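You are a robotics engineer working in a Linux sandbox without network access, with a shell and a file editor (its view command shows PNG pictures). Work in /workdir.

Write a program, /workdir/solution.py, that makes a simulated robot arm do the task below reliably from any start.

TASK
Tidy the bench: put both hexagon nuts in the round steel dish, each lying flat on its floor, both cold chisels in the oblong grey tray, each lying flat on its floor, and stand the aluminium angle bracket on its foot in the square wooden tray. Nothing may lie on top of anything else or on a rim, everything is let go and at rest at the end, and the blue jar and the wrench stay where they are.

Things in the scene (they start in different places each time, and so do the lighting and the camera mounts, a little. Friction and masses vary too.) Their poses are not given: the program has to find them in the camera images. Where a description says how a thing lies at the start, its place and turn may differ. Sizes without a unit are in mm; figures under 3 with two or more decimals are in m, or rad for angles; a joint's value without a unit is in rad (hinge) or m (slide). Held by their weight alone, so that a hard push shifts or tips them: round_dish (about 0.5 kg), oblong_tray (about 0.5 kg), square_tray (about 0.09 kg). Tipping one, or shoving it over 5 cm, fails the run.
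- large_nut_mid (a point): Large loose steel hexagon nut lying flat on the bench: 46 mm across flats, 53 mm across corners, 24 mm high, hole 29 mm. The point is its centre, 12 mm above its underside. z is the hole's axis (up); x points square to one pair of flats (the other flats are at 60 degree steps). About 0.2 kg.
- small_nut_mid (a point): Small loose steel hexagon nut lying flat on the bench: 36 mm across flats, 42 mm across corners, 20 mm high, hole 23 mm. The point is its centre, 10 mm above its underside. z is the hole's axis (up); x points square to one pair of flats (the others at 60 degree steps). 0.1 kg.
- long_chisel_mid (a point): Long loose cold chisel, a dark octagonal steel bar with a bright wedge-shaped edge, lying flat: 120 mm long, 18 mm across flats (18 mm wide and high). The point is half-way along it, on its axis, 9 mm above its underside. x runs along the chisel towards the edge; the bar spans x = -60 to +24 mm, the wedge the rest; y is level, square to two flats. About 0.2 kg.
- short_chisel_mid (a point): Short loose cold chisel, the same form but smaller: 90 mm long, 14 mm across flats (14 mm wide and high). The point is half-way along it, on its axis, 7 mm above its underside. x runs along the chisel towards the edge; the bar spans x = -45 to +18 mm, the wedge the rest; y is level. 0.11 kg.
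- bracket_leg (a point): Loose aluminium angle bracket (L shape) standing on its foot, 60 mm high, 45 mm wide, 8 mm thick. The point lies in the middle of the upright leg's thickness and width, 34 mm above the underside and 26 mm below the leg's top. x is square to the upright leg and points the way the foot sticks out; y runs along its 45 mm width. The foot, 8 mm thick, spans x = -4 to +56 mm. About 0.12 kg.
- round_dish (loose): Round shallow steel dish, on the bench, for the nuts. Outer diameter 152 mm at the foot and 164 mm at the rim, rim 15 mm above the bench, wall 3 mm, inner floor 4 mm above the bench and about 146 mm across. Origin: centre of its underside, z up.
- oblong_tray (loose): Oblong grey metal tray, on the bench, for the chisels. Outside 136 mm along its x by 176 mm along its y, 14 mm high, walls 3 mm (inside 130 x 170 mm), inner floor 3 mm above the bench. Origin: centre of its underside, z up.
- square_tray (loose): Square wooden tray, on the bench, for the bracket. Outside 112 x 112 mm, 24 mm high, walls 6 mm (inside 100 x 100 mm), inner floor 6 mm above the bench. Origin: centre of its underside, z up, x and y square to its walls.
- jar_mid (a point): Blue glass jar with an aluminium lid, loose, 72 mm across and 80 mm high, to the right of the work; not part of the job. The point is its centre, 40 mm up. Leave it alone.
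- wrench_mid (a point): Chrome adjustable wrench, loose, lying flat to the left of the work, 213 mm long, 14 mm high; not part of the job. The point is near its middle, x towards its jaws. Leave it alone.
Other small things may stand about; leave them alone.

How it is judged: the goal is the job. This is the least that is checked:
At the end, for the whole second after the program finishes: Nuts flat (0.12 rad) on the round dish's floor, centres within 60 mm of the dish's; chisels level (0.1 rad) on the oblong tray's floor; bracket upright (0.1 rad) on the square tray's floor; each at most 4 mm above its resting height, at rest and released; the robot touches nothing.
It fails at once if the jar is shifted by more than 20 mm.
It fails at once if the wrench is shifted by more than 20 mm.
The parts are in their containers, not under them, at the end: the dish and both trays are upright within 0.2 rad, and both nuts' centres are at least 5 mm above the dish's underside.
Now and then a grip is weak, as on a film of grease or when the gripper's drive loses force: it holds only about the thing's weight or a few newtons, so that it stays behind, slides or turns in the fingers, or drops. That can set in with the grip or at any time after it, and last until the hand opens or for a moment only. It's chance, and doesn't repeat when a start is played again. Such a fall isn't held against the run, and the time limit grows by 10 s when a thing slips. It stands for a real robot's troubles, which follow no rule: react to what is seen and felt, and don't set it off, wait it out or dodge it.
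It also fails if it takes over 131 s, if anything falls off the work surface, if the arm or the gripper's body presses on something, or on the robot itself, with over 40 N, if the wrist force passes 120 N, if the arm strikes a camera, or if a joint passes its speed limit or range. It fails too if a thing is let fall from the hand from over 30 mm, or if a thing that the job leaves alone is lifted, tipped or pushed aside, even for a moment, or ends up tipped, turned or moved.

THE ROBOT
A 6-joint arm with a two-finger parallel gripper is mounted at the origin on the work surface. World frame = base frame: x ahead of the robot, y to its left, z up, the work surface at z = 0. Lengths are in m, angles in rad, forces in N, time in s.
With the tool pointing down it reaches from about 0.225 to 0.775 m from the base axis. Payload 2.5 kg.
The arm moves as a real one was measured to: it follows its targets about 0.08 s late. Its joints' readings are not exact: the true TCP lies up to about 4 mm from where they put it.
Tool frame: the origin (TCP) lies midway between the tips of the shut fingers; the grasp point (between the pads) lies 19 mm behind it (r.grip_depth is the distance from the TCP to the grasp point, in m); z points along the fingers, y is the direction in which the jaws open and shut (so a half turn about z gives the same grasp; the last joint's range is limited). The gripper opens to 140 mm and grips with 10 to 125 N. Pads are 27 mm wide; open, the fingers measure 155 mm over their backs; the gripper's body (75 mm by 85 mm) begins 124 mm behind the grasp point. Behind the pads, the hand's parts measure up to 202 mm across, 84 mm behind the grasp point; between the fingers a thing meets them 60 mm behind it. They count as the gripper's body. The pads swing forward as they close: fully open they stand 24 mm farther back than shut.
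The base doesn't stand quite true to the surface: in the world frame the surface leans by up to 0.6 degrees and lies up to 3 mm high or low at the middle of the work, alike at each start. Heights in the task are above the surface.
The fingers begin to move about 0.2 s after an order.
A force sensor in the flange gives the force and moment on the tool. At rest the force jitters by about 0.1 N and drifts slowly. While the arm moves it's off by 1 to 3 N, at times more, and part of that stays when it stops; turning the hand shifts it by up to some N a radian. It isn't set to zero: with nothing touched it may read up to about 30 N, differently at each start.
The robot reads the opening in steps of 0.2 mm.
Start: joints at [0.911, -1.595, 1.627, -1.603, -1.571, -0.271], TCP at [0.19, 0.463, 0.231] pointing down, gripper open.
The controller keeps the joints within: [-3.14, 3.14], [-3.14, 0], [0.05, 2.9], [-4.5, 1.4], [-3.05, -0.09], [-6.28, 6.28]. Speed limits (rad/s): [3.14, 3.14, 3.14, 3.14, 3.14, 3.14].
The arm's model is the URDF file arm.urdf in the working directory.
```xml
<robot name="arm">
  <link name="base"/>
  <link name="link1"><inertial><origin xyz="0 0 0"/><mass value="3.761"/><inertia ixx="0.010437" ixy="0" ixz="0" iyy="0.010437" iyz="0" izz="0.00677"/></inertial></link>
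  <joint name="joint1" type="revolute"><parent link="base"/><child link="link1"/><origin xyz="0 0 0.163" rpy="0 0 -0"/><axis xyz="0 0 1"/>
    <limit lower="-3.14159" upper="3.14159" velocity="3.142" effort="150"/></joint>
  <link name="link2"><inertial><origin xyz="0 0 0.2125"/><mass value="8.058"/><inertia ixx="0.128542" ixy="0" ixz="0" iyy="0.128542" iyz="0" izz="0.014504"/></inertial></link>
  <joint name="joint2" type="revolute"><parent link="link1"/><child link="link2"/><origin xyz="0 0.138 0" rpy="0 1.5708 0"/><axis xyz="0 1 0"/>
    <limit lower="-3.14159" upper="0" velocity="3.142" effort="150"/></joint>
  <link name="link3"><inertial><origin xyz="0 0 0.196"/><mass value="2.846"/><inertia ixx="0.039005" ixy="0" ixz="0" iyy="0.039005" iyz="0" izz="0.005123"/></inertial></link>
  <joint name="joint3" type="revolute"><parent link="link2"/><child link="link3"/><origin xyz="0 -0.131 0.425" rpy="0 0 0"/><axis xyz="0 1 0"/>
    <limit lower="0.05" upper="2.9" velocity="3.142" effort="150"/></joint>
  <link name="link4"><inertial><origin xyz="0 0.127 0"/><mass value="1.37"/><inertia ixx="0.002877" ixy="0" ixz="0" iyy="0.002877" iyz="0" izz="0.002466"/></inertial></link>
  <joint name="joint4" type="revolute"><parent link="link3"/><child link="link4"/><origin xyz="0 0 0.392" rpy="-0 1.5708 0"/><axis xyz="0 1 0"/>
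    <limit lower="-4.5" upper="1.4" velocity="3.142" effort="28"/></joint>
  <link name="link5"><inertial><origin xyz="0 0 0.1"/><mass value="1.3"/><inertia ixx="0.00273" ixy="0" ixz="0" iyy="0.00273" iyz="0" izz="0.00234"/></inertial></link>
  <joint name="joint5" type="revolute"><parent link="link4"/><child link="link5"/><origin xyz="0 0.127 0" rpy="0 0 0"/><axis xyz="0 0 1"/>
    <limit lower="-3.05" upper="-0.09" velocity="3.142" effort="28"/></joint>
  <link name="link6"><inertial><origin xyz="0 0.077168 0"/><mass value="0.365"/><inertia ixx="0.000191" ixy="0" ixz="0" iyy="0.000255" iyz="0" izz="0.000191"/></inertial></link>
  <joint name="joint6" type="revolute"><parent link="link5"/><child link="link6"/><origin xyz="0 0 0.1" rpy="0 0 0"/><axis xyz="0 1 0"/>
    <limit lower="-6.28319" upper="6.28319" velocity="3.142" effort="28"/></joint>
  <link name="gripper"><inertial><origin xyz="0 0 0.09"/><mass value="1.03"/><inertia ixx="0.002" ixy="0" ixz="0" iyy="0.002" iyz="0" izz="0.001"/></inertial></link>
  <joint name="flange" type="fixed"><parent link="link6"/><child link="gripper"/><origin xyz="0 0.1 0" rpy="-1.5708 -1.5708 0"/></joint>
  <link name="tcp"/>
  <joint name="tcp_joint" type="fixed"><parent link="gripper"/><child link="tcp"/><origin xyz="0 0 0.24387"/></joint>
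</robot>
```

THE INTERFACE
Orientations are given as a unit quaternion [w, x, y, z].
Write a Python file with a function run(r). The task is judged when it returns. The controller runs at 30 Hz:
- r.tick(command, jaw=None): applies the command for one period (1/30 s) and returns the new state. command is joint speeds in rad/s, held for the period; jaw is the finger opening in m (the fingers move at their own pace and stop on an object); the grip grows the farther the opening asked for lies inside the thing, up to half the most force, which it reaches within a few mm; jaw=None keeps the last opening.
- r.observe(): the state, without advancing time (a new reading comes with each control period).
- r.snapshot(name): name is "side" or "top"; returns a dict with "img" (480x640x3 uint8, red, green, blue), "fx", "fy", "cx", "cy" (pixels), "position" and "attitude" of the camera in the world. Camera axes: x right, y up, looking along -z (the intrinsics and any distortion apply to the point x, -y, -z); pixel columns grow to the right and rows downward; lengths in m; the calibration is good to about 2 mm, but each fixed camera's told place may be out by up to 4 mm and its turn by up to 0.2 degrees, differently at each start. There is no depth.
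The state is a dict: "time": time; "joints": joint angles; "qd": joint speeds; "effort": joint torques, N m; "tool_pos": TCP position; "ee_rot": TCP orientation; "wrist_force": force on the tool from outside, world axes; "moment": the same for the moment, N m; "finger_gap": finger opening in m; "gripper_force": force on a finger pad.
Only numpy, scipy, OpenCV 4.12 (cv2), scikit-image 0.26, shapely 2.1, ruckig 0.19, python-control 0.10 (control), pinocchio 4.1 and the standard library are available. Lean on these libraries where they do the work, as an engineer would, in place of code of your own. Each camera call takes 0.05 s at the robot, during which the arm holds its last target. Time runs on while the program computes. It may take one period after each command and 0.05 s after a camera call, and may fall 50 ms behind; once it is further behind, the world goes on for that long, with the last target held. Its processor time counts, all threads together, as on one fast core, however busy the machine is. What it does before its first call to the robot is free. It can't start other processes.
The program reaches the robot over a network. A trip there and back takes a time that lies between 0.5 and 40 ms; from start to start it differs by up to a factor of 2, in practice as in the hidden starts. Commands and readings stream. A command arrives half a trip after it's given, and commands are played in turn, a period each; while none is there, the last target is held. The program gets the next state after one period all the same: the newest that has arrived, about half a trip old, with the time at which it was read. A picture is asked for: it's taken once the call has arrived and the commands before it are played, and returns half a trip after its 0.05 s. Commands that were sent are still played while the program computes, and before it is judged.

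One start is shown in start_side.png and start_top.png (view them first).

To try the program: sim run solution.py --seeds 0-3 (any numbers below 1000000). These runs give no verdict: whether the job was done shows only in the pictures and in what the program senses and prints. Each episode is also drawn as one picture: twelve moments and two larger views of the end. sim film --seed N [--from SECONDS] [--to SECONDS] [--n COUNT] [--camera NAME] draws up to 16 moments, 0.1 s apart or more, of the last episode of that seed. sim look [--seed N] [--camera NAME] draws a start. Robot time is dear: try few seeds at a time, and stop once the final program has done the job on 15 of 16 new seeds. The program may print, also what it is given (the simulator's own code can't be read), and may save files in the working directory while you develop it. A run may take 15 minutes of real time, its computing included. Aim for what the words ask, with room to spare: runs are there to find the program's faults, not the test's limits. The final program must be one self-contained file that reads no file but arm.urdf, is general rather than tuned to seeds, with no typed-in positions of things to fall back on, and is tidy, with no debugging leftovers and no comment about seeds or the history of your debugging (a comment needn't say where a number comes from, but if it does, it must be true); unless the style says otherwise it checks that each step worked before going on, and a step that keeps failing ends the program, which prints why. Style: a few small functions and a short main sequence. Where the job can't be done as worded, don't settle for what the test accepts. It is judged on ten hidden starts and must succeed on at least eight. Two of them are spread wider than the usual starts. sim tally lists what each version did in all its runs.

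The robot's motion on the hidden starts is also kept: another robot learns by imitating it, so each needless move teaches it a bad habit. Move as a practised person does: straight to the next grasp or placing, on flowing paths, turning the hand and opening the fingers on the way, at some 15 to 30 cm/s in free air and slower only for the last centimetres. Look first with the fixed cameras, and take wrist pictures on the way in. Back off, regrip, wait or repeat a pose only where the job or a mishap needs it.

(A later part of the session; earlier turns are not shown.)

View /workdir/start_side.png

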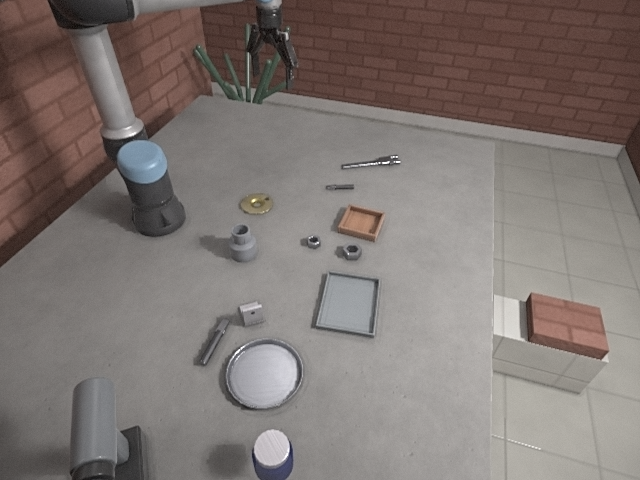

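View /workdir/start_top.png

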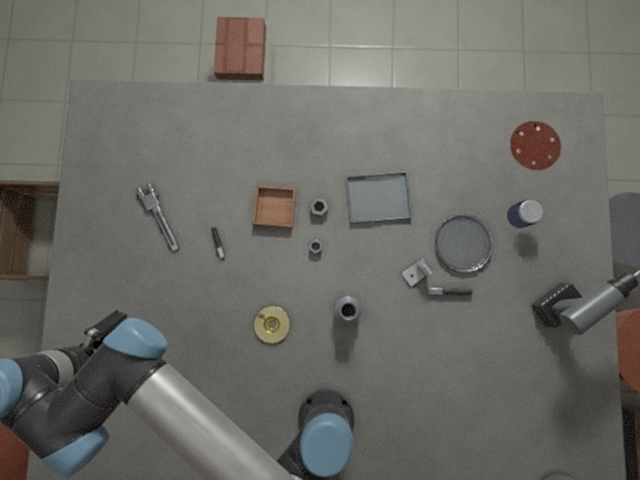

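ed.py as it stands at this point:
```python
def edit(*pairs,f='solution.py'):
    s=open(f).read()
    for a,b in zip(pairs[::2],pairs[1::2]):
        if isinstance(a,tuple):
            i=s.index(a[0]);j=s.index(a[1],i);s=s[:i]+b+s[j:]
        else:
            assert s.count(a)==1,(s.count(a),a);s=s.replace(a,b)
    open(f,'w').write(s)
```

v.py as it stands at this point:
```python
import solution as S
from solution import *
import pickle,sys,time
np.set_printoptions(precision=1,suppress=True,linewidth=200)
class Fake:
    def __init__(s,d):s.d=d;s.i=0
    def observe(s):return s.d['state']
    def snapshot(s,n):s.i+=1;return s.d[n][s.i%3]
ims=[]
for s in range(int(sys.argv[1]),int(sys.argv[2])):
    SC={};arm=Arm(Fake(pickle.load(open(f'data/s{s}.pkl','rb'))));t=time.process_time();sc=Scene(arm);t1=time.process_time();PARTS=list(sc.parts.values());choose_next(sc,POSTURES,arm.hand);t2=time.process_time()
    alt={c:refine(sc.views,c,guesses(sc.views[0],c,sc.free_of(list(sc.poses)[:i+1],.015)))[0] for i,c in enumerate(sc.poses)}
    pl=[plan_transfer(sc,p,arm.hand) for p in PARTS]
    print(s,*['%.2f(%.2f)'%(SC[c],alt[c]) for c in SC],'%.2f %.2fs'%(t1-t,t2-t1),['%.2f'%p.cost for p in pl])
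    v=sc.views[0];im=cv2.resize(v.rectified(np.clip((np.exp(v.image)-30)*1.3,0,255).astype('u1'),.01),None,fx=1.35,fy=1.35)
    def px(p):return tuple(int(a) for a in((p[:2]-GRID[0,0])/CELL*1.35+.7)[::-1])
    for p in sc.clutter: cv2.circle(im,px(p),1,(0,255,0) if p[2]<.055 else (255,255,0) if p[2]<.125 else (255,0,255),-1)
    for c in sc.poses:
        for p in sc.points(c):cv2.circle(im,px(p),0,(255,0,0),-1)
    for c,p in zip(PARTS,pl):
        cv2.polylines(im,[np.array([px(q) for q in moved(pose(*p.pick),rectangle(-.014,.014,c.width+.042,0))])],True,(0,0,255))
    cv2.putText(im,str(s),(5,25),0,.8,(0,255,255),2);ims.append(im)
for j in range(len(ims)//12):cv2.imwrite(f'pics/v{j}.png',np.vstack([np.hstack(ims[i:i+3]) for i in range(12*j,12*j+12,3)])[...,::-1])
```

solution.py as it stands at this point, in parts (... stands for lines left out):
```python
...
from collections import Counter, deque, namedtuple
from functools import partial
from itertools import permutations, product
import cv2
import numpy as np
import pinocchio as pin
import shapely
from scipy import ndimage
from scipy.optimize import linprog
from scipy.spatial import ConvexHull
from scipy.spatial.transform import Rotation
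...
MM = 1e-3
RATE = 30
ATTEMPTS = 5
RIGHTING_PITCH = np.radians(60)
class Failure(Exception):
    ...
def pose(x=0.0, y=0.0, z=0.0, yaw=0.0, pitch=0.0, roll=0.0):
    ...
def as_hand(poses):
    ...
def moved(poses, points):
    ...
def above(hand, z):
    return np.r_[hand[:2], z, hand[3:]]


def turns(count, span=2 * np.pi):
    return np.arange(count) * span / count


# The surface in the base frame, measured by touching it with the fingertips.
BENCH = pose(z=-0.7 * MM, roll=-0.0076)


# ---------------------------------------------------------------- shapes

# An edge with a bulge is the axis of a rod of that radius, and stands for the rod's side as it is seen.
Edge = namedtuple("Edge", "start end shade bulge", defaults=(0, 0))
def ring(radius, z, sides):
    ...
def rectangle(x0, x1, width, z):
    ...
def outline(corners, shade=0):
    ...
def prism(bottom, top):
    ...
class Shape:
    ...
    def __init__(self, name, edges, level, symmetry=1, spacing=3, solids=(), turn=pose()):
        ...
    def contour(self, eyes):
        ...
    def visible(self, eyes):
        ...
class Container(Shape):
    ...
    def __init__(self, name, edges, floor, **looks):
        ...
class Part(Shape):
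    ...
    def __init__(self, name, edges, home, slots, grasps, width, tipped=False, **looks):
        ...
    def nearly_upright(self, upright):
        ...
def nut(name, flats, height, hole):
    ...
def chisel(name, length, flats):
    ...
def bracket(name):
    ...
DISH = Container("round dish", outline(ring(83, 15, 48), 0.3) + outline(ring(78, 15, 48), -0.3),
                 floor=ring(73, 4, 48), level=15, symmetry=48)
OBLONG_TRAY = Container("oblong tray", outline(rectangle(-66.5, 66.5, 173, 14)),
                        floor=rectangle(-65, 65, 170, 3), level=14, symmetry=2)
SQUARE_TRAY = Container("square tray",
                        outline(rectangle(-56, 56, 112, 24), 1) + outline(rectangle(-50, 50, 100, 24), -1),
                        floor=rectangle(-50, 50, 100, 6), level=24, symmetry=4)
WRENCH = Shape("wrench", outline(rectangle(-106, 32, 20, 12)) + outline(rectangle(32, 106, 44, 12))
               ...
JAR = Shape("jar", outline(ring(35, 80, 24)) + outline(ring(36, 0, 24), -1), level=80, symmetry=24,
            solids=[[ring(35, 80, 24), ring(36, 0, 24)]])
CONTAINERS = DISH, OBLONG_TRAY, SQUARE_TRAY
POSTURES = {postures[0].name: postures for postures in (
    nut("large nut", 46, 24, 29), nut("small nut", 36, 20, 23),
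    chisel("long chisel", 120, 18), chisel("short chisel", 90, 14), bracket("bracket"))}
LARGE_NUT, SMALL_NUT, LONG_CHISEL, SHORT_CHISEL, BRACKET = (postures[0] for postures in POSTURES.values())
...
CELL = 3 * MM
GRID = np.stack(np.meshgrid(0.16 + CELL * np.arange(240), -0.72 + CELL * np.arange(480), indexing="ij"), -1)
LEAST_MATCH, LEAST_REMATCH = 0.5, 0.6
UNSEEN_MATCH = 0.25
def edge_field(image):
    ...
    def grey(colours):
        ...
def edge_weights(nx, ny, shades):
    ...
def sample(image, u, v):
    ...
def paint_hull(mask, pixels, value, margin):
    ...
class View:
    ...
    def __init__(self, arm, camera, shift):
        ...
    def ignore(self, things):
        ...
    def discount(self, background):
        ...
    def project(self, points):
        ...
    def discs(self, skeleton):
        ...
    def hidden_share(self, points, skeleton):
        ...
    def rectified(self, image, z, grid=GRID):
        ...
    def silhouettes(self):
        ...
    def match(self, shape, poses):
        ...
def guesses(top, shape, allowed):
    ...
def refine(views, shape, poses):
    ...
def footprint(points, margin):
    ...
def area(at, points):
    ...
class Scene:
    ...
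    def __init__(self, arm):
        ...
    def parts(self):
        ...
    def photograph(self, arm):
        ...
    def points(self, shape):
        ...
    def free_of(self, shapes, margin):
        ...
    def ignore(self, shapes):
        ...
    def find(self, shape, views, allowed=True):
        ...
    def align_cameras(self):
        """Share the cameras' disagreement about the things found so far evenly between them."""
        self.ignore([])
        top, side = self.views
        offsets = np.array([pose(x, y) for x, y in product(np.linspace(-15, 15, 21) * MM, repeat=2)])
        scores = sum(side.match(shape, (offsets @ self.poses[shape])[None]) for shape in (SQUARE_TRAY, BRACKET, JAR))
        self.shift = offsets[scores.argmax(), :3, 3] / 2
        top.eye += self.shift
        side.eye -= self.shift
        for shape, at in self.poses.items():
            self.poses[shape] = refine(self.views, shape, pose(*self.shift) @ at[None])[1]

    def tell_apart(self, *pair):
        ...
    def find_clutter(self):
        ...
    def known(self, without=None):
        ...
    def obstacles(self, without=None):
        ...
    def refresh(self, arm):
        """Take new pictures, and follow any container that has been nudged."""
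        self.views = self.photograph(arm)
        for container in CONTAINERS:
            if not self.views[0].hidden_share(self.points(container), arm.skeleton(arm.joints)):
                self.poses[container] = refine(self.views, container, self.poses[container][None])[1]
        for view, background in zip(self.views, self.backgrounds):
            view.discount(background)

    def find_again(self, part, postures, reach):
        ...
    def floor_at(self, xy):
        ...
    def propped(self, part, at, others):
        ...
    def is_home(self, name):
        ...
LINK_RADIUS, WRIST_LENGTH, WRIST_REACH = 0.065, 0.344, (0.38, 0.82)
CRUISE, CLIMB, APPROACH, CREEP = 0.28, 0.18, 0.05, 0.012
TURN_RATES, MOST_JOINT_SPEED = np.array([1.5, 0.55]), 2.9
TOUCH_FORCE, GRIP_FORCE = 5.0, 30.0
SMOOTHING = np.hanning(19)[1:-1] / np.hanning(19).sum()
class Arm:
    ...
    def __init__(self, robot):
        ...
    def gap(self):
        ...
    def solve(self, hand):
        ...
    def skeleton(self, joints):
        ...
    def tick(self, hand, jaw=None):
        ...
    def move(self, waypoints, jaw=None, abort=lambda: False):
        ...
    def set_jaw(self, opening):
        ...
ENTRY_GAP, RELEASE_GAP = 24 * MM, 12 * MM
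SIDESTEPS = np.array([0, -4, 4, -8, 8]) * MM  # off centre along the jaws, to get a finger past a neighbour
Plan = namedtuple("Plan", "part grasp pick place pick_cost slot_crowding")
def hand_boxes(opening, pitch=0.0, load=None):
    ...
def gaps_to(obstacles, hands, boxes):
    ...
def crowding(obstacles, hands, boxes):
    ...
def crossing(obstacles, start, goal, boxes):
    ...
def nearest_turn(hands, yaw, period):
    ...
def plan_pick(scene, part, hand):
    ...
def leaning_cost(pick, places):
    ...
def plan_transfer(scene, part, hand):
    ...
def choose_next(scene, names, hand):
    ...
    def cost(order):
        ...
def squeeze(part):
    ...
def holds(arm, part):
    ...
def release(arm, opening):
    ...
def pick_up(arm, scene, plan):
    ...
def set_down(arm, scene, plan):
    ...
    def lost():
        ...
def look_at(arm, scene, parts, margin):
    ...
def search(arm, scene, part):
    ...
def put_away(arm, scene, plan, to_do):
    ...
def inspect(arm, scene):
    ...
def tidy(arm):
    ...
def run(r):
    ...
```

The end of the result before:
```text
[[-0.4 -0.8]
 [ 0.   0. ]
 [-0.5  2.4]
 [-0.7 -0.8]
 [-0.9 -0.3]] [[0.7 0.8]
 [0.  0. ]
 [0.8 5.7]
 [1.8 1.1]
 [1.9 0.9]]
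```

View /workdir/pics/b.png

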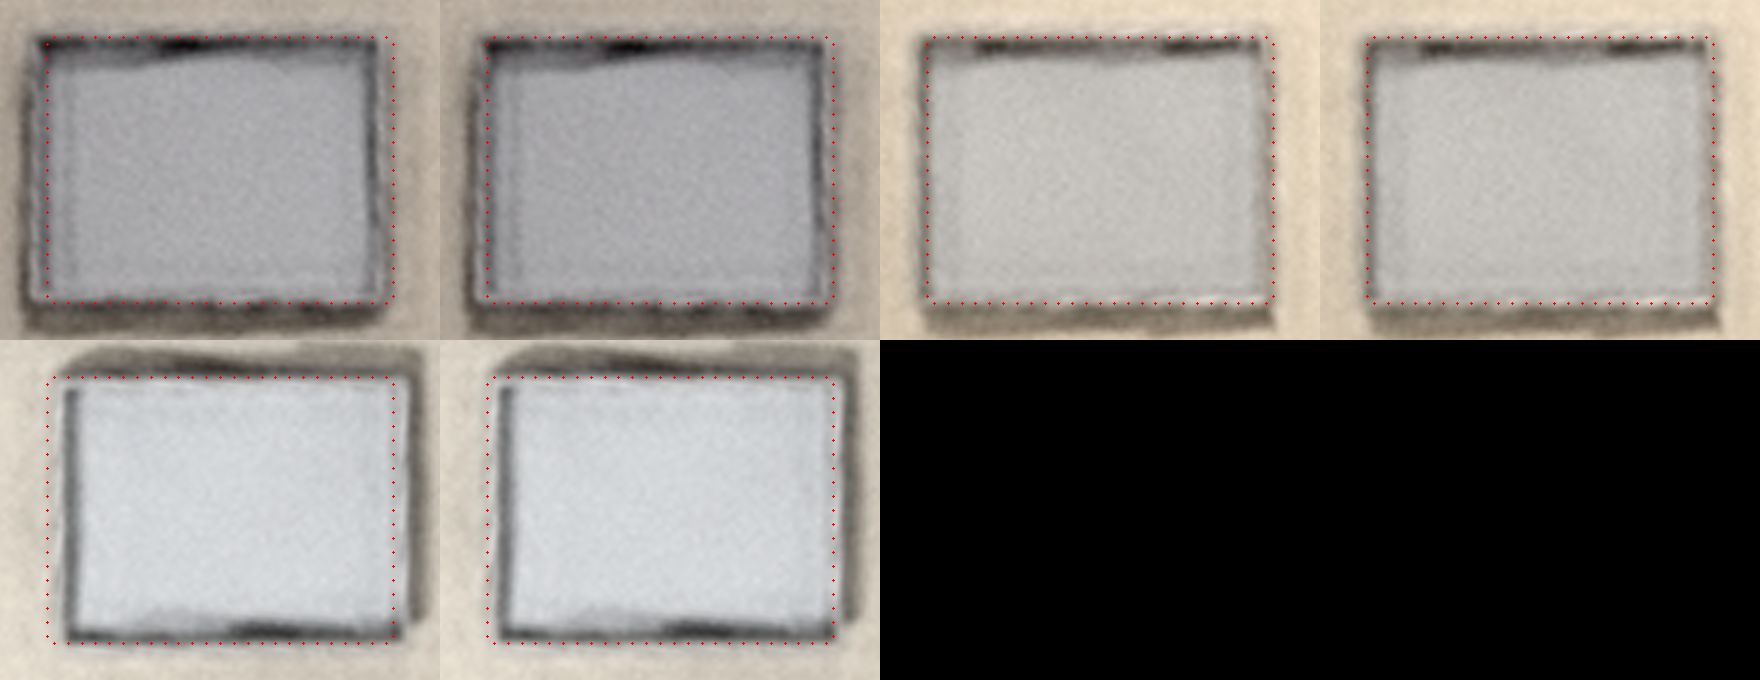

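```bash
cd /workdir; python3 - <<'E'
from ed import edit
edit('''        for shape, at in self.poses.items():
            self.poses[shape] = refine(self.views, shape, pose(*self.shift) @ at[None])[1]
''','''        for shape in self.poses:
            self.refit(shape)

    def refit(self, shape):
        self.poses[shape] = refine(self.views, shape, shifts(7 * MM, 3) @ self.poses[shape])[1]
''',"self.poses[container] = refine(self.views, container, self.poses[container][None])[1]","self.refit(container)",
"np.array([pose(x, y) for x, y in product(np.linspace(-15, 15, 21) * MM, repeat=2)])","shifts(15 * MM, 21)",
"# The surface in the base","def shifts(span, count):\n    return np.array([pose(x, y) for x, y in product(np.linspace(-span, span, count), repeat=2)])\n\n\n# The surface in the base")
E
OMP_NUM_THREADS=1 python3 - <<'E'
exec(open('v.py').read().split('ims=[]')[0])
from multiprocessing import Pool
np.set_printoptions(precision=2)
def job(s):
    f=Fake(pickle.load(open(f'data/s{s}.pkl','rb')));arm=Arm(f);sc=Scene(arm);rg=np.random.default_rng(s);Q=[];o=[]
    def tick(c,j): Q.append(np.r_[arm.joints,abs(c).max()]);return f.d['state']
    f.tick=tick
    for n,i in [('bracket',1),('bracket',2),('bracket',3),('large nut',1),('small nut',1),('large nut',1)]:
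        p=POSTURES[n][i];del sc.poses[sc.parts[n]];sc.poses[p]=pose(*sc.poses[p.home][:2,3]+rg.uniform([-.12,-.06],[.03,.06]),0,rg.uniform(0,6.3))
        pl=plan_transfer(sc,p,arm.hand)
        try: arm.move([(pl.pick,CRUISE)]);arm.move([(pl.place,CRUISE)]);sc.poses[p]=pose(*pl.place)@np.linalg.inv(pl.grasp);sc.refresh=lambda a:0;look_at(arm,sc,[p],.07)
        except Failure: print(s,n,'FAIL',pl.pick,pl.place,arm.hand);break
        if 'nut' in n and pl.slot_crowding>1: print(s,n,pl.slot_crowding)
    return np.min(Q,0),np.max(Q,0)
R=np.array(Pool(4).map(job,range(40)));print(R[:,0].min(0),R[:,1].max(0),np.sort(R[:,0,2])[:6])
E
wc -l solution.py; awk 'length>120' solution.py; sed -n '/^# -* arm/,$p' solution.py
```

```text
6 small nut 1.51610365049297
7 small nut 1.4393109439838336
18 small nut 1.3291690253095125
20 small nut 1.8368370543095718
30 small nut 1.4332350995805574
21 small nut 1.433235099580565
22 small nut 1.5500064246691891
23 small nut 1.8368370543095986
33 small nut 1.4332350995805758
35 small nut 5.90161910604408
10 small nut 1.4332350995805785
15 small nut 1.4332350995805725
17 small nut 1.4332350995805665
39 small nut 1.3291690253095505
2 small nut 1.4332350995805514
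12 small nut 1.4332350995805725
13 small nut 3.448090648858396
25 small nut 1.4332350995805692
[-1.42 -2.16  0.74 -4.01 -2.63 -5.62  0.  ] [ 0.91 -0.53  2.46 -0.71 -0.53  5.23  2.87] [0.74 0.77 0.78 0.8  0.81 0.81]
805 solution.py
# ---------------------------------------------------------------- arm

LINK_RADIUS, WRIST_LENGTH, WRIST_REACH = 0.065, 0.344, (0.38, 0.82)
CRUISE, CLIMB, APPROACH, CREEP = 0.28, 0.18, 0.05, 0.012
TURN_RATES, MOST_JOINT_SPEED = np.array([1.5, 0.55]), 2.9
TOUCH_FORCE, GRIP_FORCE = 5.0, 30.0
SMOOTHING = np.hanning(19)[1:-1] / np.hanning(19).sum()


class Arm:
    """Streams straight segments through a smoothing window, which rounds them into one flowing move."""

    def __init__(self, robot):
        self.model = pin.buildModelFromUrdf("arm.urdf")
        self.data, self.tcp = self.model.createData(), self.model.getFrameId("tcp")
        self.robot, self.state = robot, robot.observe()
        self.joints = np.array(self.state["joints"])
        pin.framesForwardKinematics(self.model, self.data, self.joints)
        self.hand = as_hand(np.linalg.inv(BENCH) @ self.data.oMf[self.tcp].homogeneous @ pose(roll=np.pi))
        self.forces = deque([self.state["wrist_force"][2]], maxlen=RATE // 2)

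    @property
    def gap(self):
        return self.state["finger_gap"]

    def solve(self, hand):
        """Joint angles that put the hand there."""
        goal = BENCH @ pose(*hand, roll=np.pi)
        joints = self.joints.copy()
        joints[[0, 5]] += np.arctan2(hand[1], hand[0]) - np.arctan2(self.hand[1], self.hand[0])
        for _ in range(5):
            jacobian = pin.computeFrameJacobian(self.model, self.data, joints, self.tcp, pin.LOCAL_WORLD_ALIGNED)
            now = self.data.oMf[self.tcp]
            error = np.r_[goal[:3, 3] - now.translation, pin.log3(goal[:3, :3] @ now.rotation.T)]
            joints += np.clip(np.linalg.solve(jacobian, error), -0.6, 0.6)
        return joints

    def skeleton(self, joints):
        """Points along the links, from the shoulder to the gripper's body."""
        pin.framesForwardKinematics(self.model, self.data, joints)
        knots = [link.translation.copy() for link in self.data.oMi[2:]]
        knots.insert(1, self.data.oMi[2].act(self.model.jointPlacements[3].translation * [0, 0, 1]))
        knots.append(self.data.oMf[self.tcp].act(np.array([0, 0, -LINK_RADIUS])))
        return np.vstack([np.linspace(a, b, 7) for a, b in zip(knots, knots[1:])])

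    def tick(self, hand, jaw=None):
        joints = self.solve(hand)
        speeds = (joints - self.joints) * RATE
        if abs(speeds).max() > MOST_JOINT_SPEED:
            raise Failure("the move is beyond the arm's reach")
        self.state = self.robot.tick(speeds, jaw)
        self.joints, self.hand = joints, hand
        self.forces.append(self.state["wrist_force"][2])

    def move(self, waypoints, jaw=None, abort=lambda: False):
        """Pass the (hand pose, speed) waypoints, setting the jaw half-way to the second one.

        Brakes smoothly on abort(). Stops dead, and returns True, on meeting something while descending.
        """
        path, jaw_step = [self.hand], 0
        for i, (goal, speed) in enumerate(waypoints):
            change = goal - path[-1]
            count = int(np.ceil(RATE * max(np.linalg.norm(change[:3]) / speed, np.hypot(*change[3:] / TURN_RATES))))
            if i == 1:
                jaw_step = len(path) + max(count // 2, 4)
            path.extend(np.linspace(path[-1], goal, count + 1)[1:])
        window = deque([self.hand] * len(SMOOTHING), maxlen=len(SMOOTHING))
        step = 1
        while step < len(path) + len(SMOOTHING) - 1:
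            window.append(path[min(step, len(path) - 1)])
            descending = window[-1][2] < window[0][2]
            self.tick(SMOOTHING @ window, jaw if step >= jaw_step else None)
            if descending and self.forces[-1] - np.median(self.forces) > TOUCH_FORCE:
                reached = moved(np.linalg.inv(BENCH), self.state["tool_pos"][None])[0]
                self.tick(above(self.hand, reached[2]))
                return True
            if abort():
                del path[step + 1:]
            step += 1
        return False

    def set_jaw(self, opening):
        """Order an opening and wait until the fingers have stopped."""
        gaps = []
        while len(gaps) < 9 or (np.ptp(gaps[-3:]) > 0.3 * MM and len(gaps) < 1.5 * RATE):
            self.tick(self.hand, opening)
            gaps.append(self.gap)


# ---------------------------------------------------------------- planning

ENTRY_GAP, RELEASE_GAP = 24 * MM, 12 * MM
SIDESTEPS = np.array([0, -4, 4, -8, 8]) * MM  # off centre along the jaws, to get a finger past a neighbour
Plan = namedtuple("Plan", "part grasp pick place pick_cost slot_crowding")


def hand_boxes(opening, pitch=0.0, load=None):
    """The hand, and the points it holds, as boxes (x, y, half x, half y, underside) about the fingertips."""
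    fingers, knuckles = opening + 0.018, opening / 2 + 0.132
    slabs = [(0.014, fingers, 0, 0.02), (0.014, fingers, 0.02, 0.04), (0.014, fingers, 0.04, 0.06),
             (0.019, opening + 0.07, 0.06, 0.1), (0.019, knuckles, 0.1, 0.14), (0.045, knuckles, 0.14, 0.25)]
    pieces = [np.vstack([rectangle(-half, half, width, z) for z in ends]) for half, width, *ends in slabs]
    pieces = [moved(pose(pitch=pitch), piece) for piece in pieces + ([] if load is None else [load])]
    low, high = np.array([piece.min(0) for piece in pieces]), np.array([piece.max(0) for piece in pieces])
    return np.c_[(low + high)[:, :2] / 2, (high - low)[:, :2] / 2, low[:, 2]]


def gaps_to(obstacles, hands, boxes):
    """Level distances (hand, box, obstacle), and the hand heights (box, obstacle) that just pass over."""
    extent = np.hypot(*(abs(boxes[:, :2]) + boxes[:, 2:4]).T).max() + 20 * MM
    low, high = hands[:, :2].min(0) - extent, hands[:, :2].max(0) + extent
    near = obstacles[np.all((obstacles[:, :2] > low) & (obstacles[:, :2] < high), axis=1)]
    local = ((near[:, :2] - hands[:, None, :2]) @ [1, 1j] * np.exp(-1j * hands[:, 3:4]))[:, None]
    x, y, half_x, half_y, underside = boxes.T[..., None]
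    return np.maximum(abs(local.real - x) - half_x, abs(local.imag - y) - half_y), near[:, 2] - underside


def crowding(obstacles, hands, boxes):
    """For each hand pose: 0 with room to spare, 1 when it would graze something, more when it would hit."""
    distances, heights = gaps_to(obstacles, hands, boxes)
    room = distances.min((1, 2), initial=14 * MM, where=heights + MM > hands[:, 2, None, None])
    return (1 - room / (14 * MM)) ** 3


def crossing(obstacles, start, goal, boxes):
    """Waypoints up from start and over whatever is in the way to above goal."""
    distances, heights = gaps_to(obstacles, np.linspace(start, goal, 40), boxes)
    z = max(heights[distances.min(0) < 12 * MM].max(initial=0) + 25 * MM, goal[2])
    return [(above(start, max(z, start[2])), CLIMB), (above(goal, z), CRUISE)]


def nearest_turn(hands, yaw, period):
    """Rewrite the hands' yaws as the nearest equivalent that the last joint allows; returns a small cost."""
    hands[:, 3] = yaw + (hands[:, 3] - yaw + period / 2) % period - period / 2
    hands[:, 3] -= period * np.sign(hands[:, 3]) * (abs(hands[:, 3]) > 4.5)
    return 0.02 * abs(hands[:, 3] - yaw)


def plan_pick(scene, part, hand):
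    """The roomiest grasp that needs little turning and has not missed before: (grasp, hand pose, cost)."""
    top = part.points[:, 2].max()
    grasps = np.vstack([pose(z=lift * MM) @ part.grasps for lift in (0, 4, 8, 14)])
    grasps, offsets = map(np.array, zip(*product(grasps[grasps[:, 2, 3] < 0.72 * top], SIDESTEPS)))
    # A part that lies aslant is aimed at by the spot that comes between the pads.
    depth = (top - grasps[0, 2, 3]) / 2
    aims = grasps @ [pose(0, offset, depth) for offset in offsets]
    picks = as_hand(pose(z=-depth) @ scene.poses[part] @ aims) * [1, 1, 1, 1, 0]
    yaws = picks[:, 3].copy()
    costs = nearest_turn(picks, hand[3], np.pi) + abs(grasps - grasps[0])[:, :3, 3] @ [15, 15, 80] + 50 * abs(offsets)
    boxes = hand_boxes(part.width + ENTRY_GAP)
    # Clutter right beside a part is often just the part's shadow, so it counts less.
    costs += crowding(scene.known(without=part), picks, boxes) + 0.15 * np.tanh(crowding(scene.clutter, picks, boxes))
    for miss in scene.misses:
        costs += 2 * (np.hypot(*(picks - miss)[:, :2].T) < 3.5 * MM)
    best = costs.argmin()
    return grasps[best] @ pose(yaw=picks[best, 3] - yaws[best]), picks[best], costs[best]


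def leaning_cost(pick, places):
    """A pitched hand should lean sideways, towards the middle of the work, and keep the wrist in reach."""
    x, y, _, yaw, pitch = np.moveaxis(np.linspace(pick, places, 12), -1, 0)
    tip, lean = x + 1j * y, np.sin(pitch) * np.exp(1j * yaw)
    wrist = abs(tip + WRIST_LENGTH * lean)
    strain = abs(lean) * abs(wrist - wrist.clip(*WRIST_REACH))
    return np.sign(y[-1]) * np.imag(lean * abs(tip) / tip)[-1] + 500 * strain.max(0)


def plan_transfer(scene, part, hand):
    """The pick, and a roomy slot near the middle of the container that needs little turning."""
    grasp, pick, pick_cost = plan_pick(scene, part, hand)
    places = as_hand(scene.poses[part.home] @ part.slots @ grasp)
    costs = nearest_turn(places, pick[3], 2 * np.pi) + 0.2 * np.hypot(*(places - pick)[:, :2].T)
    costs += 3 * np.hypot(*part.slots[:, :2, 3].T) + leaning_cost(pick, places)
    boxes = hand_boxes(part.width + RELEASE_GAP, places[0, 4], moved(np.linalg.inv(grasp), part.points))
    crowded = crowding(scene.obstacles(without=part), places, boxes)
    best = np.argmin(costs + crowded)
    return Plan(part, grasp, pick, places[best], pick_cost, crowded[best])


def choose_next(scene, names, hand):
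    """The plan that starts the shortest round; hemmed-in parts wait for their neighbours to go."""
    def cost(order):
        starts = [hand] + [plan.place for plan in order]
        return order[0].pick_cost + sum(np.hypot(*(plan.pick - start)[:2]) for plan, start in zip(order, starts))

    return min(permutations(plan_transfer(scene, scene.parts[name], hand) for name in names), key=cost)[0]


# ---------------------------------------------------------------- steps

def squeeze(part):
    """The opening to ask for to grip the part firmly."""
    return max(0, part.width - 12 * MM)


def holds(arm, part):
    return arm.gap > squeeze(part) + 2 * MM


def release(arm, opening):
    arm.set_jaw(opening)
    if arm.gap < opening - 0.75 * RELEASE_GAP and arm.state["gripper_force"] > GRIP_FORCE:
        raise Failure("the fingers do not open")


def pick_up(arm, scene, plan):
    """Reach for the part and close on it; returns whether the gap fits it, allowing for the fingers' flex."""
    part = plan.part
    opening, top = part.width + ENTRY_GAP, scene.points(part)[:, 2].max()
    entry = above(plan.pick, top + 10 * MM)
    way = crossing(scene.obstacles(), arm.hand, entry, hand_boxes(max(opening, arm.gap)))
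    if arm.move(way + [(entry, CLIMB), (plan.pick, APPROACH)], jaw=opening):
        if arm.hand[2] > top - 4 * MM:
            return False
        arm.move([(above(arm.hand, arm.hand[2] + 2 * MM), APPROACH)])
    arm.set_jaw(squeeze(part))
    if holds(arm, part) and part.width - 7 * MM < arm.gap < 1.16 * part.width:
        return True
    release(arm, opening)
    return False


def set_down(arm, scene, plan):
    """Carry the part to its slot, lower it until it touches and let go; returns whether it met the floor."""
    part, floor, in_hand = plan.part, plan.place[2], np.linalg.inv(plan.grasp)

    def lost():
        if holds(arm, part):
            scene.poses[part] = pose(*arm.hand) @ in_hand
        return not holds(arm, part)

    entry, near, deepest = (above(plan.place, z) for z in (floor + 25 * MM, floor + 4 * MM, 0))
    boxes = np.vstack([hand_boxes(part.width, pitch, moved(in_hand, part.points)) for pitch in (0, plan.place[4])])
    way = crossing(scene.obstacles(without=part), arm.hand, entry, boxes)
    touched = arm.move(way + [(entry, CLIMB), (near, APPROACH), (deepest, CREEP)], abort=lost)
    if lost():
        return False
    release(arm, max(arm.gap, part.width) + RELEASE_GAP)
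    return touched and abs(arm.hand[2] - floor) < 3 * MM


def look_at(arm, scene, parts, margin):
    """Take the arm just out of the cameras' way, and photograph the parts and a margin round them."""
    wanted = np.vstack([ring(share * (part.radius + margin), 0, 12) + [*scene.poses[part][:2, 3], 0]
                        for part, share in product(parts, (0.4, 1))])
    stands = np.array([[reach * np.cos(bearing), reach * np.sin(bearing), 0.15, arm.hand[3], 0]
                       for reach, bearing in product((0.28, 0.36, 0.46, 0.56), np.linspace(-0.8, 1.2, 11))])
    boxes = hand_boxes(arm.gap, arm.hand[4])
    hidden = [[view.hidden_share(wanted, skeleton) for view in scene.views]
              for skeleton in (arm.skeleton(arm.solve(stand)) for stand in stands)]
    costs = np.hypot(*(stands - arm.hand)[:, :2].T) + np.dot(hidden, [10, 5])
    stand = stands[np.argmin(costs + crowding(scene.clutter, stands, boxes))]
    rise, (over, speed) = crossing(scene.obstacles(), arm.hand, above(stand, 0), boxes)
    arm.move([rise, (np.maximum(over, stand), speed)])
    scene.refresh(arm)


def search(arm, scene, part):
    """Find a part after a mishap, in whatever posture: nearby, or failing that farther afield."""
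    for reach in (0.12, 0.3):
        look_at(arm, scene, [part], 0.6 * reach)
        if scene.find_again(part, POSTURES[part.name], reach):
            return
    raise Failure(f"the {part.name} is lost")


def put_away(arm, scene, plan, to_do):
    """One try at a part; returns whether it is home and leaves room for what is still to come."""
    part = plan.part
    if not pick_up(arm, scene, plan):
        print(f"Missed the {part.name}.")
        scene.misses.append(plan.pick)
    elif not set_down(arm, scene, plan):
        print(f"The {part.name} slipped, or did not meet the floor as expected.")
    elif not part.tipped:
        return True
    search(arm, scene, part)
    mates = [scene.parts[name] for name in to_do if name != part.name and scene.parts[name].home is part.home]
    return scene.is_home(part.name) and all(plan_transfer(scene, p, arm.hand).slot_crowding < 0.3 for p in mates)


def inspect(arm, scene):
    """The names of the parts that the cameras do not show in their places."""
    look_at(arm, scene, scene.parts.values(), 30 * MM)
    for part in scene.parts.values():
        if not scene.find_again(part, [part], 20 * MM):
            search(arm, scene, part)
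    return [name for name in POSTURES if not scene.is_home(name)]


def tidy(arm):
    scene, to_do, tries = Scene(arm), list(POSTURES), Counter()
    while to_do:
        plan = choose_next(scene, to_do, arm.hand)
        name = plan.part.name
        tries[name] += 1
        if tries[name] > ATTEMPTS:
            raise Failure(f"the {name} is not in the {plan.part.home.name} after {ATTEMPTS} tries")
        if put_away(arm, scene, plan, to_do):
            to_do.remove(name)
        if not to_do:
            to_do = inspect(arm, scene)


def run(r):
    try:
        tidy(Arm(r))
        print("Done: all five parts are seen in their containers.")
    except Failure as reason:
        print(f"Stopped: {reason}.")
```

```bash
cd /workdir; python3 - <<'E'
from ed import edit
edit("np.hypot(*change[3:] / TURN_RATES)","sum(abs(change[3:]) / TURN_RATES)","[1.5, 0.55]","[1.5, 0.6]",
'''            descending = window[-1][2] < window[0][2]
''','''            velocity = (window[-1] - window[0])[:3] * RATE / len(window)
''',
"            if descending and self.forces[-1] - np.median(self.forces) > TOUCH_FORCE:\n","            push = self.forces[-1] - np.median(self.forces)\n            if velocity[2] < 0 and push > TOUCH_FORCE + FORCE_ERROR_PER_SPEED * np.linalg.norm(velocity):\n",
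"TOUCH_FORCE, GRIP_FORCE = 5.0, 30.0","TOUCH_FORCE, FORCE_ERROR_PER_SPEED, GRIP_FORCE = 4.5, 25.0, 30.0")
E
cat > ends.py <<'E'
import sys,re,cv2,numpy as np
ims=[]
for s,f in re.findall(r'seed (\d+) drawn, picture: (\S+)',open(sys.argv[1]).read()):
    im=cv2.imread(f);a=cv2.resize(im[765:985,90:540],None,fx=1.3,fy=1.3,interpolation=cv2.INTER_CUBIC);b=im[815:1101,720:1090]
    im=np.hstack([a,b]);cv2.putText(im,s,(5,22),0,.7,(0,255,255),2);ims.append(im)
cv2.imwrite('pics/ends.png',np.vstack([np.hstack(ims[i:i+2]) for i in range(0,len(ims),2)]))
E
(sim run solution.py --seeds 100-103; sim run solution.py --seeds 104-107) > f1.txt; grep -v -e drawn -e printed f1.txt; python3 ends.py f1.txt
```

View /workdir/pics/ends.png

```text
seed 100: ran (36.19 s, 1.78 s of it while the program computed)
  peaks (forces smoothed over 0.04 s; joint_speed as a share of its limit): {'wrist_N': 11.87, 'joint_speed': 0.58}
    Done: all five parts are seen in their containers.
seed 101: ran (35.46 s, 2.35 s of it while the program computed)
  peaks (forces smoothed over 0.04 s; joint_speed as a share of its limit): {'wrist_N': 11.14, 'joint_speed': 0.62}
    Done: all five parts are seen in their containers.
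seed 102: ran (36.42 s, 3.04 s of it while the program computed)
  peaks (forces smoothed over 0.04 s; joint_speed as a share of its limit): {'wrist_N': 11.49, 'joint_speed': 0.36}
    Done: all five parts are seen in their containers.
seed 103: ran (36.8 s, 1.99 s of it while the program computed)
  peaks (forces smoothed over 0.04 s; joint_speed as a share of its limit): {'wrist_N': 12.3, 'joint_speed': 0.53}
    The small nut slipped, or did not meet the floor as expected.
    Done: all five parts are seen in their containers.
4 run
seed 104: ran (37.8 s, 2.62 s of it while the program computed)
  peaks (forces smoothed over 0.04 s; joint_speed as a share of its limit): {'wrist_N': 12.18, 'joint_speed': 0.52}
    The small nut slipped, or did not meet the floor as expected.
    Done: all five parts are seen in their containers.
seed 105: ran (36.14 s, 2.53 s of it while the program computed)
  peaks (forces smoothed over 0.04 s; joint_speed as a share of its limit): {'wrist_N': 10.31, 'joint_speed': 0.51}
    Done: all five parts are seen in their containers.
seed 106: ran (36.33 s, 2.05 s of it while the program computed)
  peaks (forces smoothed over 0.04 s; joint_speed as a share of its limit): {'wrist_N': 11.59, 'joint_speed': 0.49}
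    Done: all five parts are seen in their containers.
seed 107: ran (43.27 s, 3.12 s of it while the program computed)
  peaks (forces smoothed over 0.04 s; joint_speed as a share of its limit): {'wrist_N': 9.38, 'joint_speed': 0.51}
    The long chisel slipped, or did not meet the floor as expected.
    Done: all five parts are seen in their containers.
4 run
```

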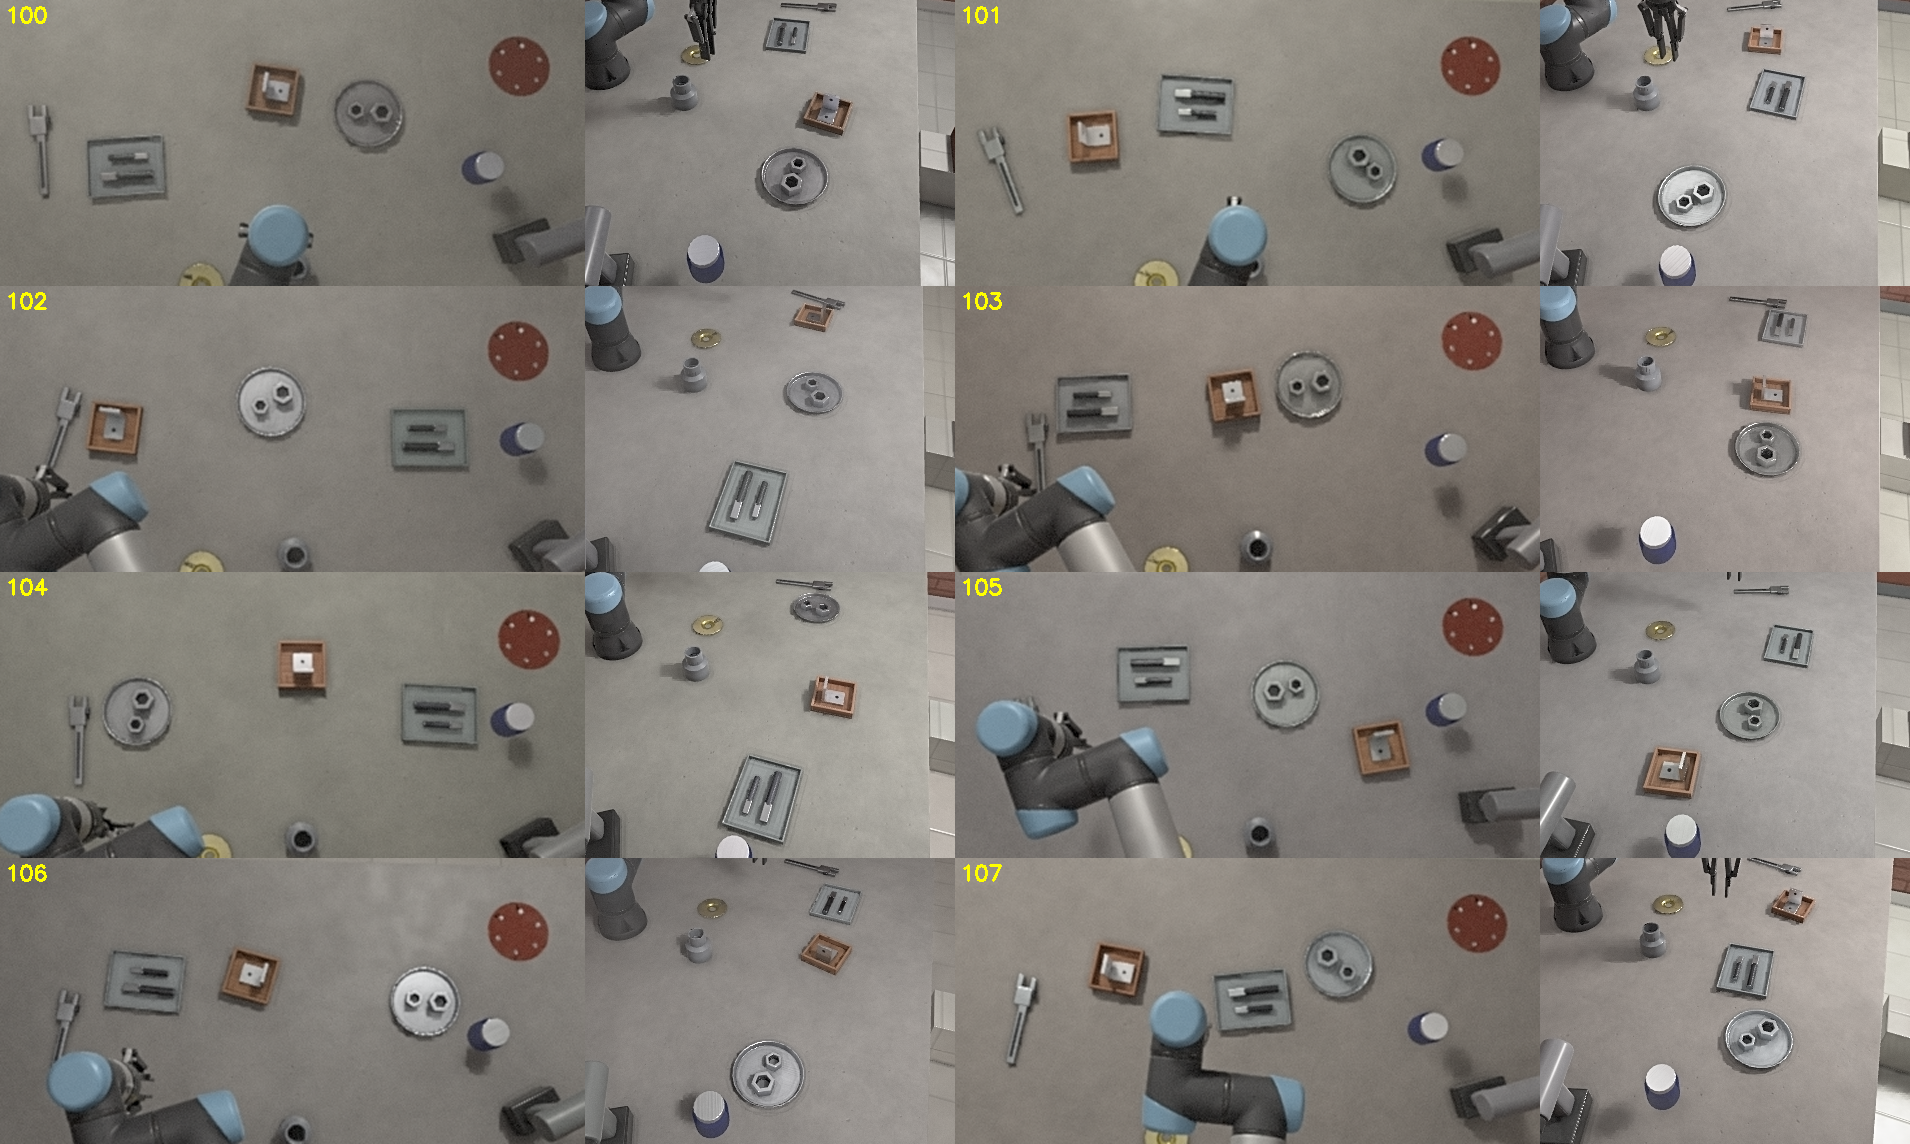

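```bash
cd /workdir; (sim run solution.py --seeds 108-111; sim run solution.py --seeds 112-115) > f2.txt; grep -v -e drawn -e printed f2.txt; python3 ends.py f2.txt; sim tally solution.py
```

View /workdir/pics/ends.png

```text
seed 108: ran (42.31 s, 3.39 s of it while the program computed)
  peaks (forces smoothed over 0.04 s; joint_speed as a share of its limit): {'wrist_N': 12.83, 'joint_speed': 0.39}
    The long chisel slipped, or did not meet the floor as expected.
    The large nut slipped, or did not meet the floor as expected.
    Done: all five parts are seen in their containers.
seed 109: ran (50.09 s, 3.65 s of it while the program computed)
  peaks (forces smoothed over 0.04 s; joint_speed as a share of its limit): {'wrist_N': 10.22, 'joint_speed': 0.59}
    The bracket slipped, or did not meet the floor as expected.
    The long chisel slipped, or did not meet the floor as expected.
    Done: all five parts are seen in their containers.
seed 110: ran (40.98 s, 2.47 s of it while the program computed)
  peaks (forces smoothed over 0.04 s; joint_speed as a share of its limit): {'wrist_N': 11.21, 'joint_speed': 0.53}
    The small nut slipped, or did not meet the floor as expected.
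    Done: all five parts are seen in their containers.
seed 111: ran (34.63 s, 2.08 s of it while the program computed)
  peaks (forces smoothed over 0.04 s; joint_speed as a share of its limit): {'wrist_N': 11.38, 'joint_speed': 0.47}
    Done: all five parts are seen in their containers.
4 run
seed 112: ran (41.83 s, 3.32 s of it while the program computed)
  peaks (forces smoothed over 0.04 s; joint_speed as a share of its limit): {'wrist_N': 17.9, 'joint_speed': 0.42}
    The bracket slipped, or did not meet the floor as expected.
    The small nut slipped, or did not meet the floor as expected.
    Done: all five parts are seen in their containers.
seed 113: ran (39.02 s, 2.44 s of it while the program computed)
  peaks (forces smoothed over 0.04 s; joint_speed as a share of its limit): {'wrist_N': 11.59, 'joint_speed': 0.45}
    The small nut slipped, or did not meet the floor as expected.
    Done: all five parts are seen in their containers.
seed 114: ran (43.17 s, 3.12 s of it while the program computed)
  peaks (forces smoothed over 0.04 s; joint_speed as a share of its limit): {'wrist_N': 13.71, 'joint_speed': 0.27}
    The bracket slipped, or did not meet the floor as expected.
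    Done: all five parts are seen in their containers.
seed 115: ran (46.98 s, 3.6 s of it while the program computed)
  peaks (forces smoothed over 0.04 s; joint_speed as a share of its limit): {'wrist_N': 12.48, 'joint_speed': 0.26}
    The bracket slipped, or did not meet the floor as expected.
    The small nut slipped, or did not meet the floor as expected.
    Done: all five parts are seen in their containers.
4 run
version 1, cap.py: 2 runs, on seeds 0-1; peak wrist force 0 N, highest fall 0 mm, largest shift of a thing to be left alone 0 mm
version 2, cap.py: 58 runs, on seeds 2-59; peak wrist force 0 N, highest fall 0 mm, largest shift of a thing to be left alone 0 mm
version 3, probe.py: 2 runs, on seeds 2,11; peak wrist force 50 N, highest fall 0 mm, largest shift of a thing to be left alone 0 mm
version 4, dev.py: 4 runs, on seeds 0-3; peak wrist force 9 N, highest fall 0 mm, largest shift of a thing to be left alone 0 mm
version 5, dev.py: 3 runs, on seeds 0-2; peak wrist force 13 N, highest fall 0 mm, largest shift of a thing to be left alone 0 mm
version 6, dev.py: 4 runs, on seeds 4-7; peak wrist force 0 N, highest fall 0 mm, largest shift of a thing to be left alone 0 mm
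version 7, dev.py: 4 runs, on seeds 4-7; peak wrist force 112 N, highest fall 70 mm, largest shift of a thing to be left alone 344 mm
version 8, dev.py: 4 runs, on seeds 4-7; peak wrist force 8 N, highest fall 0 mm, largest shift of a thing to be left alone 0 mm
version 9, dev.py: 4 runs, on seeds 4-7; peak wrist force 40 N, highest fall 40 mm, largest shift of a thing to be left alone 0 mm
version 10, dev.py: 2 runs, on seeds 8-9; peak wrist force 123 N, highest fall 8 mm, largest shift of a thing to be left alone 0 mm
version 11, dev.py: 1 runs, on seeds 7; peak wrist force 21 N, highest fall 30 mm, largest shift of a thing to be left alone 0 mm
version 12, solution.py as it stands: 16 runs, on seeds 100-115; peak wrist force 18 N, highest fall 0 mm, largest shift of a thing to be left alone 0 mm
```

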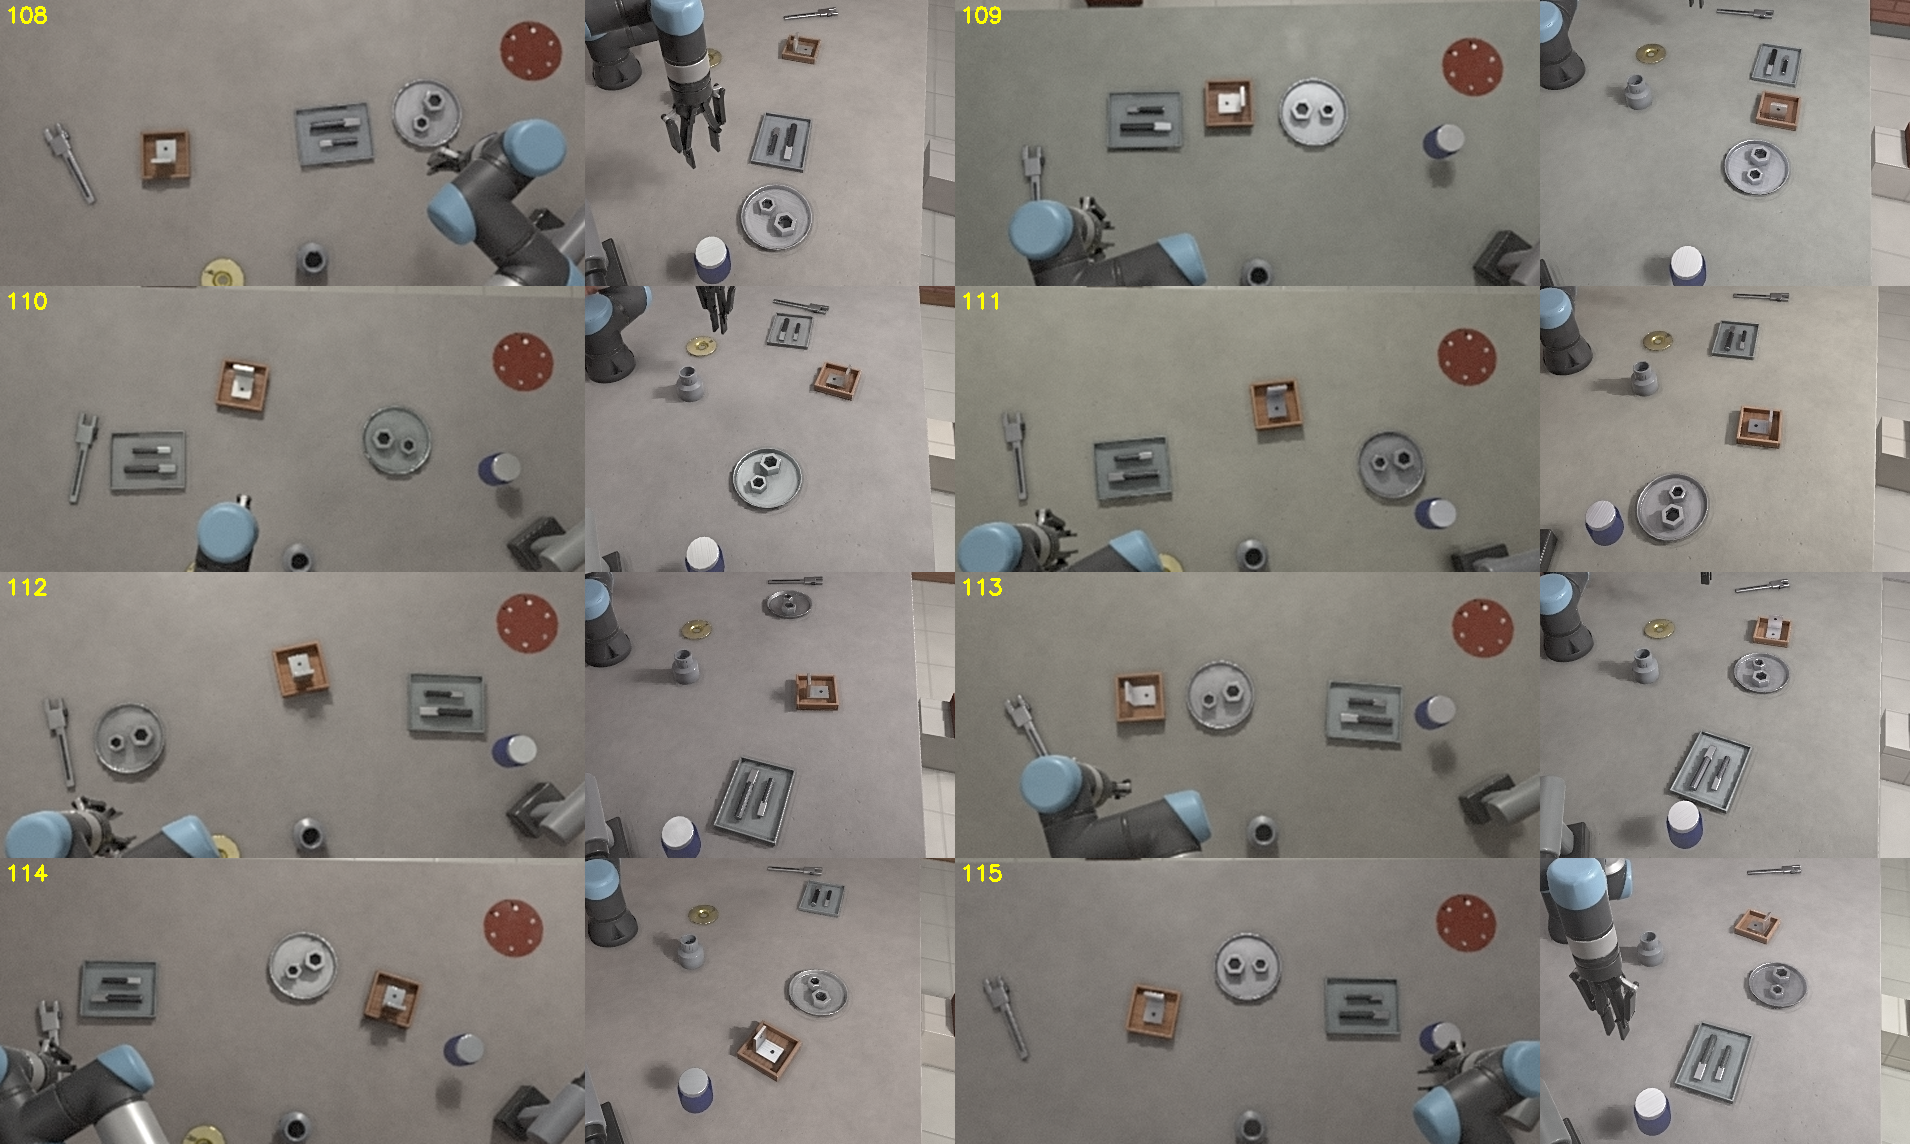

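```bash
cd /workdir; mkdir -p dev; for f in *.py *.sh *.txt data; do [ "$f" = solution.py ] || mv "$f" dev/; done; rm -rf __pycache__; ls; grep -n -i -E "seed|debug|pickle|open\(" solution.py; wc -l solution.py
```

```text
arm.urdf
dev
pics
solution.py
start_side.png
start_top.png
806 solution.py
```

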